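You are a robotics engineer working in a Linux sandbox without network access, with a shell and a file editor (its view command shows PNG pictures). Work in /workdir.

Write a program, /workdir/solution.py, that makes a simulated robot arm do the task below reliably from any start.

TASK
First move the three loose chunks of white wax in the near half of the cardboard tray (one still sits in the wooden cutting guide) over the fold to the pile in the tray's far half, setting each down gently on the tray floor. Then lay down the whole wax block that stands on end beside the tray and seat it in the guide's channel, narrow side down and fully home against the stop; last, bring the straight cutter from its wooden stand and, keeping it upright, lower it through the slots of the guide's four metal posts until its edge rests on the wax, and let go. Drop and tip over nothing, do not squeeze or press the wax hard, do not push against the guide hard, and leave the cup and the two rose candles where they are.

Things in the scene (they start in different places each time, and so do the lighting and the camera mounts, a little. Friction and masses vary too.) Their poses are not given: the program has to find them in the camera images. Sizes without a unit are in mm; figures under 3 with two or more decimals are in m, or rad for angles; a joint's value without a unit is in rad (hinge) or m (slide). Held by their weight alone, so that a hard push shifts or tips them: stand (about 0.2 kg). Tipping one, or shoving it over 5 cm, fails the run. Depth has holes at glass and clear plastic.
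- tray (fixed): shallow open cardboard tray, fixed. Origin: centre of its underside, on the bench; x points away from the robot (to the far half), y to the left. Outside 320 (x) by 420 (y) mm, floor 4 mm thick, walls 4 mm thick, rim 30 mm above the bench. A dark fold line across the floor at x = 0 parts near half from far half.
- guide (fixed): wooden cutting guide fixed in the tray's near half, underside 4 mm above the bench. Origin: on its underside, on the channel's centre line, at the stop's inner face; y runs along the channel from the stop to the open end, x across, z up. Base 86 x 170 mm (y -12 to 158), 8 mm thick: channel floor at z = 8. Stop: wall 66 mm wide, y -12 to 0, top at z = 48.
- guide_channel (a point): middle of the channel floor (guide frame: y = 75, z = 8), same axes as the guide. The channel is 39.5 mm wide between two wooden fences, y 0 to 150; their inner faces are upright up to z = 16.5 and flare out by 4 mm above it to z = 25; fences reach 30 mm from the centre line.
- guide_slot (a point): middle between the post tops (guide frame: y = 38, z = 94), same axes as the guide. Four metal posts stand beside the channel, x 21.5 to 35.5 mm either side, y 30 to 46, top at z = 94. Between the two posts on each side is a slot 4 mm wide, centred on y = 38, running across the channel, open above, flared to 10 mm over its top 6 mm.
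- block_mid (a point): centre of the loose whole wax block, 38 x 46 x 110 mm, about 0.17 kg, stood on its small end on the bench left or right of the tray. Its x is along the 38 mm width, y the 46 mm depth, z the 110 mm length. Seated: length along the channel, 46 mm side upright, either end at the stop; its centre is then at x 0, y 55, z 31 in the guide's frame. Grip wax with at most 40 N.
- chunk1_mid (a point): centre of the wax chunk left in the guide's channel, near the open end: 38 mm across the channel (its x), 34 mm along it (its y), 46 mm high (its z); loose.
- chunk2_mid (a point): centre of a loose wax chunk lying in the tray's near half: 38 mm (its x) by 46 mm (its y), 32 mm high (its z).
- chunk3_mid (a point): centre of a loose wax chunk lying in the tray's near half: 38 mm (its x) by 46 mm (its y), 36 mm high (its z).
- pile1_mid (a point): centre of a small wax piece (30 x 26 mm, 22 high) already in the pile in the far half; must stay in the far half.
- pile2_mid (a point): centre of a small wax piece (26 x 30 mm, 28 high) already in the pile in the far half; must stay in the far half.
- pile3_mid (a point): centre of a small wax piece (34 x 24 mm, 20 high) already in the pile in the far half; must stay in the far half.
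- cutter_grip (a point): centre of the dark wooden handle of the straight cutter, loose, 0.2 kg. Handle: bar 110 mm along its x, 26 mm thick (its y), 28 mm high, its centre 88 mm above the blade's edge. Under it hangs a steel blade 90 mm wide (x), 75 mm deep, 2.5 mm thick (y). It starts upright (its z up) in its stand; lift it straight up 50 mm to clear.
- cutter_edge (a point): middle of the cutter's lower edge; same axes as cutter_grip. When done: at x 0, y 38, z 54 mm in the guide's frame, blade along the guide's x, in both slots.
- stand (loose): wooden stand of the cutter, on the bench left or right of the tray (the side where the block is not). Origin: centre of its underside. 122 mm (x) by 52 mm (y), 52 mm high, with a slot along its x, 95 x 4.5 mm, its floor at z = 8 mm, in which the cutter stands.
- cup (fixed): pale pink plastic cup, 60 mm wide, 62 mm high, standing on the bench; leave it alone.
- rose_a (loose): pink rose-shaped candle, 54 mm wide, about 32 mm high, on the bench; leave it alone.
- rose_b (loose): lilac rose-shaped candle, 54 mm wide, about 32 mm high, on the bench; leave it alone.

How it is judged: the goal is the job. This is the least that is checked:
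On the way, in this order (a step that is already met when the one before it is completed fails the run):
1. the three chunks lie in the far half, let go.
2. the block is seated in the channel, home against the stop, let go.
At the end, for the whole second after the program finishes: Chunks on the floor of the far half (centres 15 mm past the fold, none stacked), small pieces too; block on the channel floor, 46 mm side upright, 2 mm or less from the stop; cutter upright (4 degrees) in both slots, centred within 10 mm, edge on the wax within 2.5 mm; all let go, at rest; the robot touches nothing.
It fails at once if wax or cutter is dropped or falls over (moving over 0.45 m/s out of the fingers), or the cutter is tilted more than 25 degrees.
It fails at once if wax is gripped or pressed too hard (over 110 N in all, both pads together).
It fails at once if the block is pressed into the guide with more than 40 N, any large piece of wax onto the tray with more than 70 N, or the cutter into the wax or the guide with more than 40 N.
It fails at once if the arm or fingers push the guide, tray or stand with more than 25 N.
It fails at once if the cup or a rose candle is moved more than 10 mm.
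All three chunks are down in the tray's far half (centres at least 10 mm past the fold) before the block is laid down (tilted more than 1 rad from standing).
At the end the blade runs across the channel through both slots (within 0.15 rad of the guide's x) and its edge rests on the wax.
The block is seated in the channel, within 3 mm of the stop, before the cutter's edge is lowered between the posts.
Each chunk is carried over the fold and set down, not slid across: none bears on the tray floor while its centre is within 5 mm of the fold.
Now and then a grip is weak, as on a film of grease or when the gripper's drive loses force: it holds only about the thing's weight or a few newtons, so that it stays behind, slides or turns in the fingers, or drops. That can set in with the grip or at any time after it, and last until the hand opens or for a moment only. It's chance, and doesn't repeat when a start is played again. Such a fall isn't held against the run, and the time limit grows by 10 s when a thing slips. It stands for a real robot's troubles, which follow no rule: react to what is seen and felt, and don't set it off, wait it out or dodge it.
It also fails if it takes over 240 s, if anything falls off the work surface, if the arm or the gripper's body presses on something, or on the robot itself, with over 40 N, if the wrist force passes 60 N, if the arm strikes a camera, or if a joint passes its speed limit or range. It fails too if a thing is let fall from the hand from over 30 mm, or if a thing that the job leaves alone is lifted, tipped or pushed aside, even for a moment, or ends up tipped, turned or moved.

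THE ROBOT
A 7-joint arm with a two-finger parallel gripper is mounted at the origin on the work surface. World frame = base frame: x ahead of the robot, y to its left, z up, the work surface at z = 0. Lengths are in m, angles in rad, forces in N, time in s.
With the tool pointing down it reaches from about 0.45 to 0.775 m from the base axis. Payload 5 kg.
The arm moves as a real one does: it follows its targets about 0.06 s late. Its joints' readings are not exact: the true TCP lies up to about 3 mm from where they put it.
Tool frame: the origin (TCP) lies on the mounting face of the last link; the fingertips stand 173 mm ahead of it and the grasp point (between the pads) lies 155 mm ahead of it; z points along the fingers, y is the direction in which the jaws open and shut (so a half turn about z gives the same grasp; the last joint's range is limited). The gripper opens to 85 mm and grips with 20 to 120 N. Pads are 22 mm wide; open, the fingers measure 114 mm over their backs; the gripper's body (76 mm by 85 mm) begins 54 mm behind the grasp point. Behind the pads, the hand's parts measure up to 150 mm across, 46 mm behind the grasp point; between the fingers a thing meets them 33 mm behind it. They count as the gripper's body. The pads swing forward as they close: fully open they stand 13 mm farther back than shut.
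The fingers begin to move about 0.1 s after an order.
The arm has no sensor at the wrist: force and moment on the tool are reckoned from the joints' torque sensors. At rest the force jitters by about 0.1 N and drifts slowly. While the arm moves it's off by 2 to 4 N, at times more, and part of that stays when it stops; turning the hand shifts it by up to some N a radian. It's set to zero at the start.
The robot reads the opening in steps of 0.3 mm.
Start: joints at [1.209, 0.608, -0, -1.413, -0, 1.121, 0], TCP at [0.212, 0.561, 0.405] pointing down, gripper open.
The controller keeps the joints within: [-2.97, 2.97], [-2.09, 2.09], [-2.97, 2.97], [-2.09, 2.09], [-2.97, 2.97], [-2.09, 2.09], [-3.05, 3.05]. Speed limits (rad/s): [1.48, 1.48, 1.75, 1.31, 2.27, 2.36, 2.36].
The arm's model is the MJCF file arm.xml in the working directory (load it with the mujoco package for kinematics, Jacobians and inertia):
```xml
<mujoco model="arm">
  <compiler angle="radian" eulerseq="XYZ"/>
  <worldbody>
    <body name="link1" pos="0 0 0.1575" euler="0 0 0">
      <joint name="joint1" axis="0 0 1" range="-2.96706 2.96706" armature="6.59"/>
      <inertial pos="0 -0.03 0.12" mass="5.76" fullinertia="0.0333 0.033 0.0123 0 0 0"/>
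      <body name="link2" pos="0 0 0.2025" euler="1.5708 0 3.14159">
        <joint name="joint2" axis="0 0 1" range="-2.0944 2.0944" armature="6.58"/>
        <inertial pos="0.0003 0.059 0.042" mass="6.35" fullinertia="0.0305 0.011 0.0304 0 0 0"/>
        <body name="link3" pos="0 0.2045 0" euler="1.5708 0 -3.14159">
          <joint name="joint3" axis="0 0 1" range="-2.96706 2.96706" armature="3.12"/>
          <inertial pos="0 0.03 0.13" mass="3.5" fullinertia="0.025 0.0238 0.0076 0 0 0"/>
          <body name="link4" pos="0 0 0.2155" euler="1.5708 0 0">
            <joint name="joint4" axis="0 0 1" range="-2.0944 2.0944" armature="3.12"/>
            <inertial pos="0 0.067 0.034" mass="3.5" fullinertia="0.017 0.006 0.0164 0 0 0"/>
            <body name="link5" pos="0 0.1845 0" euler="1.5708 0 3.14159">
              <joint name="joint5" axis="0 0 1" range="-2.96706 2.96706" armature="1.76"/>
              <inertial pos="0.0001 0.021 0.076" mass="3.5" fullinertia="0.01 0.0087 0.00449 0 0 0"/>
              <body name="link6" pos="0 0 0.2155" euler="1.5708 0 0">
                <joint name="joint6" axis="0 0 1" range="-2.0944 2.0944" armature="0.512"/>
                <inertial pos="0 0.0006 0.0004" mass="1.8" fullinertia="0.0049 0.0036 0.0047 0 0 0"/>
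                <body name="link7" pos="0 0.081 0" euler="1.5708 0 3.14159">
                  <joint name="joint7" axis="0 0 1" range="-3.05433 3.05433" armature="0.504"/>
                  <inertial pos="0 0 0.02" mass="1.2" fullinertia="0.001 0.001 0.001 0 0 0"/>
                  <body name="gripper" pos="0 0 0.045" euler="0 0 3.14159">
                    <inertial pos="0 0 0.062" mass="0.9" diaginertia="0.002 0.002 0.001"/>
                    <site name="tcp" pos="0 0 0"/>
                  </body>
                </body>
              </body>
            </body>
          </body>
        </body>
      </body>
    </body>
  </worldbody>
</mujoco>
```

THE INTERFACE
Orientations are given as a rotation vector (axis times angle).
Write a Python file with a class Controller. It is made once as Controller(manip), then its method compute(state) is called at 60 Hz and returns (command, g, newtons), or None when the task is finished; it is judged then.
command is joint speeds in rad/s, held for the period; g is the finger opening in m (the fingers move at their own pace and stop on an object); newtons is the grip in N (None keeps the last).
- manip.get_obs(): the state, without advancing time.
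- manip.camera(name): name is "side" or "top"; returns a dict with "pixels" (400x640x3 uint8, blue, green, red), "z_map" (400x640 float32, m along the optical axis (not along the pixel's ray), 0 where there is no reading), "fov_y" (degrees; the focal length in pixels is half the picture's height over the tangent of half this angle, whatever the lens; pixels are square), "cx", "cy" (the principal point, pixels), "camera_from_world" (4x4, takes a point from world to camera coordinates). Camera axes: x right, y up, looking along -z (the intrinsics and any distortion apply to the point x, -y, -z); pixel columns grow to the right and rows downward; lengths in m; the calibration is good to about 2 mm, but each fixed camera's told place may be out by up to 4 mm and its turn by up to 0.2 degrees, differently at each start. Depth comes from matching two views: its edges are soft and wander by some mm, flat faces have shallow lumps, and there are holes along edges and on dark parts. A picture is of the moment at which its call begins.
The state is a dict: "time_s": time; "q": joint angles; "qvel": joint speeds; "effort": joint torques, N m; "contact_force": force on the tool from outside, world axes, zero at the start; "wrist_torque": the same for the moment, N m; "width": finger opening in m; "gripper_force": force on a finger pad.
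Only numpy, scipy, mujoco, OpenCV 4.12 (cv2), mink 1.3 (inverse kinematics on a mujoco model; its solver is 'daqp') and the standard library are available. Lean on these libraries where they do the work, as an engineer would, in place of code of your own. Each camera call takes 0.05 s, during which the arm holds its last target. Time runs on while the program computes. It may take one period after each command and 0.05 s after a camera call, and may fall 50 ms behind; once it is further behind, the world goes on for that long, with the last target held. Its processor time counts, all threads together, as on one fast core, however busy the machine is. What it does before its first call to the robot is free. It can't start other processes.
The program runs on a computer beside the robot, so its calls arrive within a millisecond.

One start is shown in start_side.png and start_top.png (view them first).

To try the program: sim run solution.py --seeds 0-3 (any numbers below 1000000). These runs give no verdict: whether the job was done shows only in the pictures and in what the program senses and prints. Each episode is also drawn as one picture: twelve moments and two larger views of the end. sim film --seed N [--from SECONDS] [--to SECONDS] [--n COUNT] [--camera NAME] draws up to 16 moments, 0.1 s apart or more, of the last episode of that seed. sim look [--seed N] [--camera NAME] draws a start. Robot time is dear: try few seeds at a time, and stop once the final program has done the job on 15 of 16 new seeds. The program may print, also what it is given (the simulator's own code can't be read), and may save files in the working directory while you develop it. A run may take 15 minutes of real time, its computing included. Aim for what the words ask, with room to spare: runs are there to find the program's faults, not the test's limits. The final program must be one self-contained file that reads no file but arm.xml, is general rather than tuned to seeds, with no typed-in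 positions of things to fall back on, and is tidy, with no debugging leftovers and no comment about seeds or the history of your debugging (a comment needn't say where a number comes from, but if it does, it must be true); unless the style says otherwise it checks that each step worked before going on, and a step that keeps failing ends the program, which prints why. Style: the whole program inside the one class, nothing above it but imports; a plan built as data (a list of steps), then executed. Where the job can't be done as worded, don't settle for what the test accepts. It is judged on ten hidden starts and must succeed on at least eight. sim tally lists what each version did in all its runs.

View /workdir/start_side.png

View /workdir/start_top.png

```bash
cd /workdir; ls -la; sim --help; sim run --help; nproc; python -V
```

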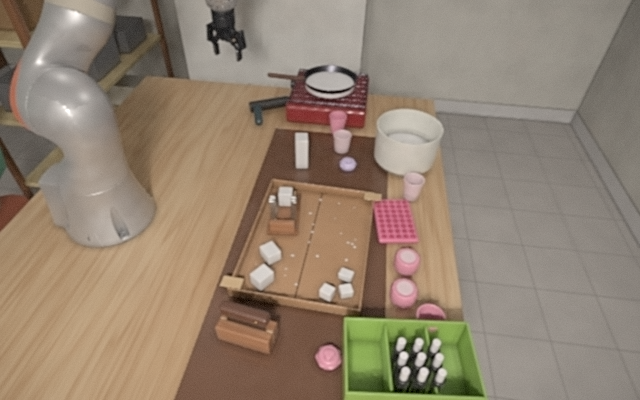

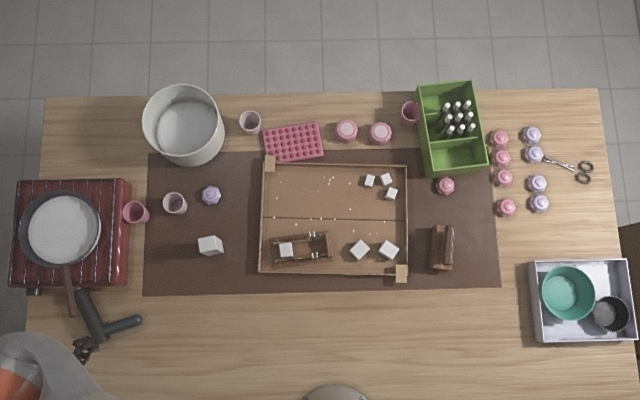

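```text
total 692
drwxr-xr-x  3 agent agent   4096 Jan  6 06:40 .
drwxr-xr-x 23 root  root    4096 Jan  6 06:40 ..
-rw-r--r--  1 agent agent   2242 Jan  1  1970 arm.xml
drwxr-xr-x  2 agent agent   4096 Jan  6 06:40 pics
-rw-r--r--  1 agent agent 342617 Jan  1  1970 start_side.png
-rw-r--r--  1 agent agent 346080 Jan  1  1970 start_top.png
usage: sim [-h] {run,look,film,tally} ...

positional arguments:
  {run,look,film,tally}

options:
  -h, --help            show this help message and exit
usage: sim run [-h] [--seeds SEEDS] [--film] program

positional arguments:
  program

options:
  -h, --help     show this help message and exit
  --seeds SEEDS
  --film
4
Python 3.13.15
```

```bash
cd /workdir; mkdir -p dev data; cat > dev/cap.py <<'E'
import numpy as np, pickle, time, os
class Controller:
    def __init__(s, m):
        s.m=m; s.n=0
    def compute(s, st):
        d={'st':st}
        for c in ('top','side'):
            d[c]=[s.m.camera(c) for _ in range(8)]
        k=len(os.listdir('/workdir/data'))
        pickle.dump(d,open(f'/workdir/data/c{k}.pkl','wb'))
        print(k,st,{k:v for k,v in d['top'][0].items() if k not in('pixels','z_map')},{k:v for k,v in d['side'][0].items() if k not in('pixels','z_map')})
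        return None
E
time sim run dev/cap.py --seeds 0-1; sim look --help; sim film --help; ls pics data; python -c "import matplotlib"; pip list 2>/dev/null
```

```text
seed 0: ran (2.1 s)
  peaks (forces smoothed over 0.04 s; joint_speed as a share of its limit): {'wrist_N': 0.03, 'joint_speed': 0.0}
  printed:
    1 {'time_s': 0.0, 'q': array([ 1.20899834e+00,  6.07799312e-01,  3.05318069e-06, -1.41319899e+00,
            3.38091878e-08,  1.12059482e+00,  3.07620416e-06]), 'qvel': array([-0.00262733, -0.00109108, -0.00214141, -0.00038308,  0.00148377,
            0.00326346,  0.00026539]), 'effort': array([-1.54540268e-02, -5.83050309e+01, -4.27558628e-01,  2.39115929e+01,
           -6.23963154e-01, -4.79066124e-03,  1.57028044e-02]), 'contact_force': array([0., 0., 0.]), 'wrist_torque': array([-0.00448017, -0.00289794, -0.00673888]), 'gripper_force': 0.0, 'width': 0.085412} {'fov_y': 44.429838480747044, 'cx': 319.39919279596677, 'cy': 205.21966682369572, 'camera_from_world': array([[-5.86610643e-03, -9.99981955e-01,  1.29561547e-03,
             3.66516950e-02],
           [ 9.81024761e-01, -5.50379906e-03,  1.93804351e-01,
            -6.03910870e-01],
           [-1.93793723e-01,  2.40790780e-03,  9.81039344e-01,
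            -1.29750021e+00],
           [ 0.00000000e+00,  0.00000000e+00,  0.00000000e+00,
             1.00000000e+00]])} {'fov_y': 50.584849242786625, 'cx': 316.97234358521735, 'cy': 204.42116713472498, 'camera_from_world': array([[ 0.99245249,  0.12237261,  0.00793723, -0.60224735],
           [-0.08929744,  0.67681483,  0.73071722, -0.03207072],
           [ 0.08404774, -0.7259109 ,  0.68263412, -1.21944163],
           [ 0.        ,  0.        ,  0.        ,  1.        ]])}
seed 1: ran (2.1 s)
  peaks (forces smoothed over 0.04 s; joint_speed as a share of its limit): {'wrist_N': 0.03, 'joint_speed': 0.0}
  printed:
    0 {'time_s': 0.0, 'q': array([ 1.20900033e+00,  6.07801140e-01,  2.71731894e-07, -1.41320098e+00,
            5.97219042e-07,  1.12060010e+00, -8.65987592e-07]), 'qvel': array([-0.0022384 , -0.00010332,  0.00293303,  0.00191785,  0.00181764,
            0.00124457,  0.00102739]), 'effort': array([-1.31676111e-02, -5.82880178e+01, -4.19379809e-01,  2.39318451e+01,
           -6.08808096e-01,  1.74356261e-03,  1.54364249e-02]), 'contact_force': array([0., 0., 0.]), 'wrist_torque': array([ 0.00665   , -0.01521489,  0.00450148]), 'gripper_force': 0.0, 'width': 0.085412} {'fov_y': 44.429838480747044, 'cx': 319.39919279596677, 'cy': 205.21966682369572, 'camera_from_world': array([[-3.87518740e-02, -9.99217014e-01, -7.97822160e-03,
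             7.01427369e-02],
           [ 9.78949479e-01, -3.95645948e-02,  2.00231265e-01,
            -6.00324150e-01],
           [-2.00390142e-01, -5.09391410e-05,  9.79716178e-01,
            -1.31852057e+00],
           [ 0.00000000e+00,  0.00000000e+00,  0.00000000e+00,
             1.00000000e+00]])} {'fov_y': 50.584849242786625, 'cx': 316.97234358521735, 'cy': 204.42116713472498, 'camera_from_world': array([[ 0.99490566,  0.09880075, -0.02002873, -0.59917195],
           [-0.05384461,  0.68876698,  0.72298051, -0.06098384],
           [ 0.08522614, -0.71821895,  0.69057805, -1.22033389],
           [ 0.        ,  0.        ,  0.        ,  1.        ]])}
2 run
usage: sim look [-h] [--seed SEED] [--camera CAMERA]

options:
  -h, --help       show this help message and exit
  --seed SEED
  --camera CAMERA
usage: sim film [-h] [--seed SEED] [--from START] [--to STOP] [--n N]
                [--camera CAMERA]

options:
  -h, --help       show this help message and exit
  --seed SEED
  --from START
  --to STOP
  --n N
  --camera CAMERA
data:
c0.pkl
c1.pkl

pics:

real	0m10.434s
user	0m0.033s
sys	0m0.012s
Traceback (most recent call last):
  File "<string>", line 1, in <module>
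    import matplotlib
ModuleNotFoundError: No module named 'matplotlib'
```

```bash
cd /workdir; rm data/*; cat > dev/cap.py <<'E'
import numpy as np, pickle, time, os
class Controller:
    def __init__(s, m):
        s.m=m; s.n=0
    def compute(s, st):
        d={'st':st}
        for c in ('top','side'):
            d[c]=[s.m.camera(c) for _ in range(8)]
        k='%06d'%int(abs(d['top'][0]['camera_from_world'][0,3])*1e7%1e6)
        pickle.dump(d,open(f'/workdir/data/c{k}.pkl','wb'))
        print(k)
        return None
E
sim run dev/cap.py --seeds 0-11 | tee dev/cap.log | grep -v peaks | tr '\n' ' '; python - <<'E'
import re,os
t=open('/workdir/dev/cap.log').read()
for s,k in re.findall(r'seed (\d+).*?printed:\s+(\d+)',t,re.S): os.rename(f'/workdir/data/c{k}.pkl',f'/workdir/data/s{s}.pkl')
E
cat > dev/v.py <<'E'
import pickle,numpy as np,cv2
def load(s): return pickle.load(open(f'/workdir/data/s{s}.pkl','rb'))
def cloud(c,z=None):
    z=c['z_map'] if z is None else z
    f=200/np.tan(np.radians(c['fov_y'])/2)
    v,u=np.mgrid[:400,:640]
    p=np.stack([(u-c['cx'])/f*z,-(v-c['cy'])/f*z,-z],-1)
    T=np.linalg.inv(c['camera_from_world'])
    return p@T[:3,:3].T+T[:3,3]
E
python - <<'E'
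import sys; sys.path.insert(0,'dev')
from v import *
T=[load(s)['top'][0]['pixels'][90:340,100:540] for s in range(12)]
cv2.imwrite('pics/a.png',np.vstack([np.hstack(T[i:i+3]) for i in range(0,12,3)]))
T=[load(s)['side'][0]['pixels'][90:400,150:480] for s in range(12)]
cv2.imwrite('pics/b.png',np.vstack([np.hstack(T[i:i+4]) for i in range(0,12,4)]))
E
```

View /workdir/pics/a.png

View /workdir/pics/b.png

```text
seed 0: ran (2.1 s)   printed:     366516 seed 1: ran (2.1 s)   printed:     701427 seed 2: ran (2.1 s)   printed:     239647 seed 3: ran (2.1 s)   printed:     470210 seed 4: ran (2.1 s)   printed:     005878 seed 5: ran (2.1 s)   printed:     444833 seed 6: ran (2.1 s)   printed:     239117 seed 7: ran (2.1 s)   printed:     042897 seed 8: ran (2.1 s)   printed:     117173 seed 9: ran (2.1 s)   printed:     664137 seed 10: ran (2.1 s)   printed:     145066 seed 11: ran (2.1 s)   printed:     595831 12 run
```

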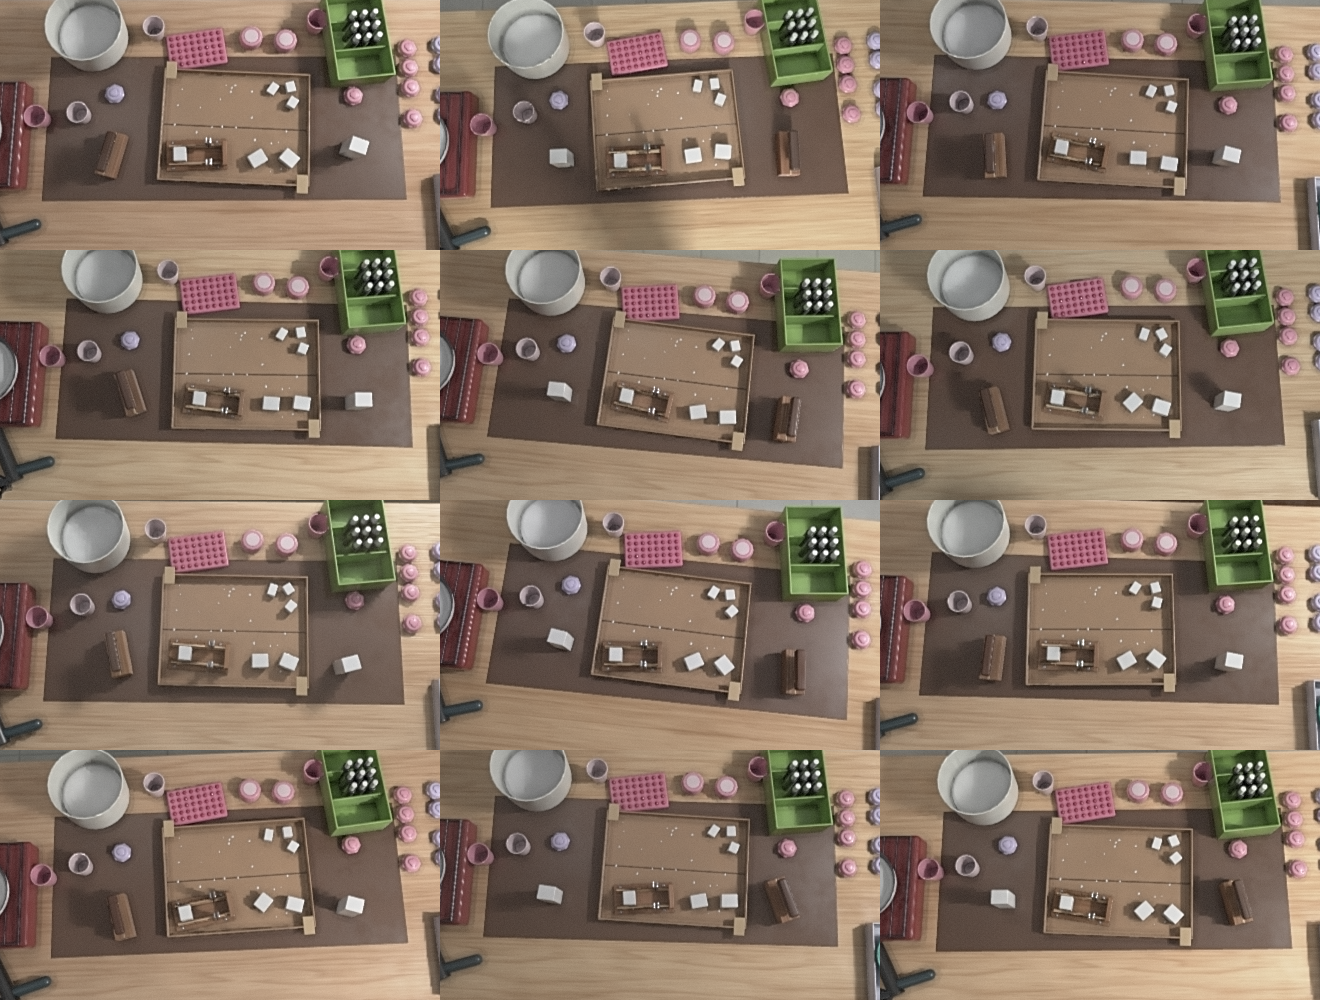

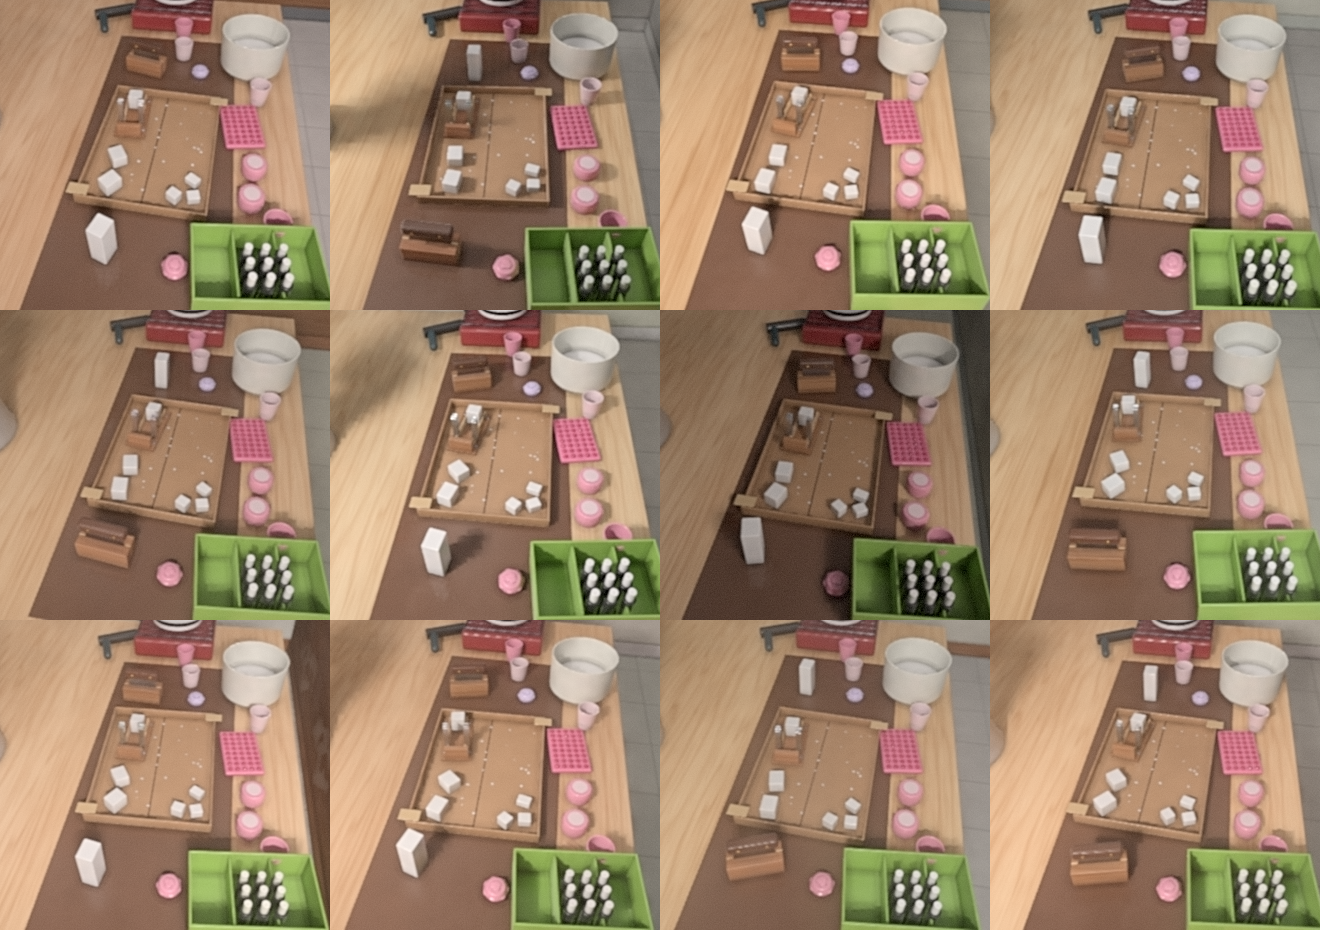

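```bash
cd /workdir; python - <<'E'
import sys; sys.path.insert(0,'dev')
from v import *
np.set_printoptions(precision=4,suppress=True)
d=load(1)
for cam,(a,b,c,e) in (('top',(160,295,195,480)),('side',(120,365,200,400))):
    L=d[cam]
    Z=np.stack([x['z_map'] for x in L]); Z[Z==0]=np.nan
    print(cam,'temporal sd',np.nanmedian(np.nanstd(Z,0)[a:b,c:e]), np.linalg.inv(L[0]['camera_from_world'])[:3,3], np.std([x['pixels'] for x in L],0).mean())
    def col(z):
        h=cloud(L[0],z)[...,2]
        im=cv2.applyColorMap(np.clip((np.nan_to_num(h)+.01)/.13*255,0,255).astype(np.uint8),cv2.COLORMAP_TURBO); im[np.isnan(h)]=0
        return im
    ims=[np.mean([x['pixels'] for x in L],0).astype(np.uint8),col(Z[0]),col(np.nanmedian(Z,0))]
    k=4 if cam=='top' else 3
    ims=[cv2.resize(i[a:b,c:e],None,fx=k,fy=k,interpolation=cv2.INTER_NEAREST) for i in ims]
    cv2.imwrite(f'pics/{cam}.png',np.vstack(ims) if cam=='top' else np.hstack(ims))
E
```

View /workdir/pics/top.png

View /workdir/pics/side.png

```text
top temporal sd 0.0031672094 [0.3262 0.0463 1.4125] 1.7852322604628061
side temporal sd 0.0026823056 [ 0.6968 -0.7753  0.8748] 1.8133330907609313
numpy/lib/_nanfunctions_impl.py:2015: RuntimeWarning: Degrees of freedom <= 0 for slice.
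  var = nanvar(a, axis=axis, dtype=dtype, out=out, ddof=ddof,
<stdin>:13: RuntimeWarning: All-NaN slice encountered
```

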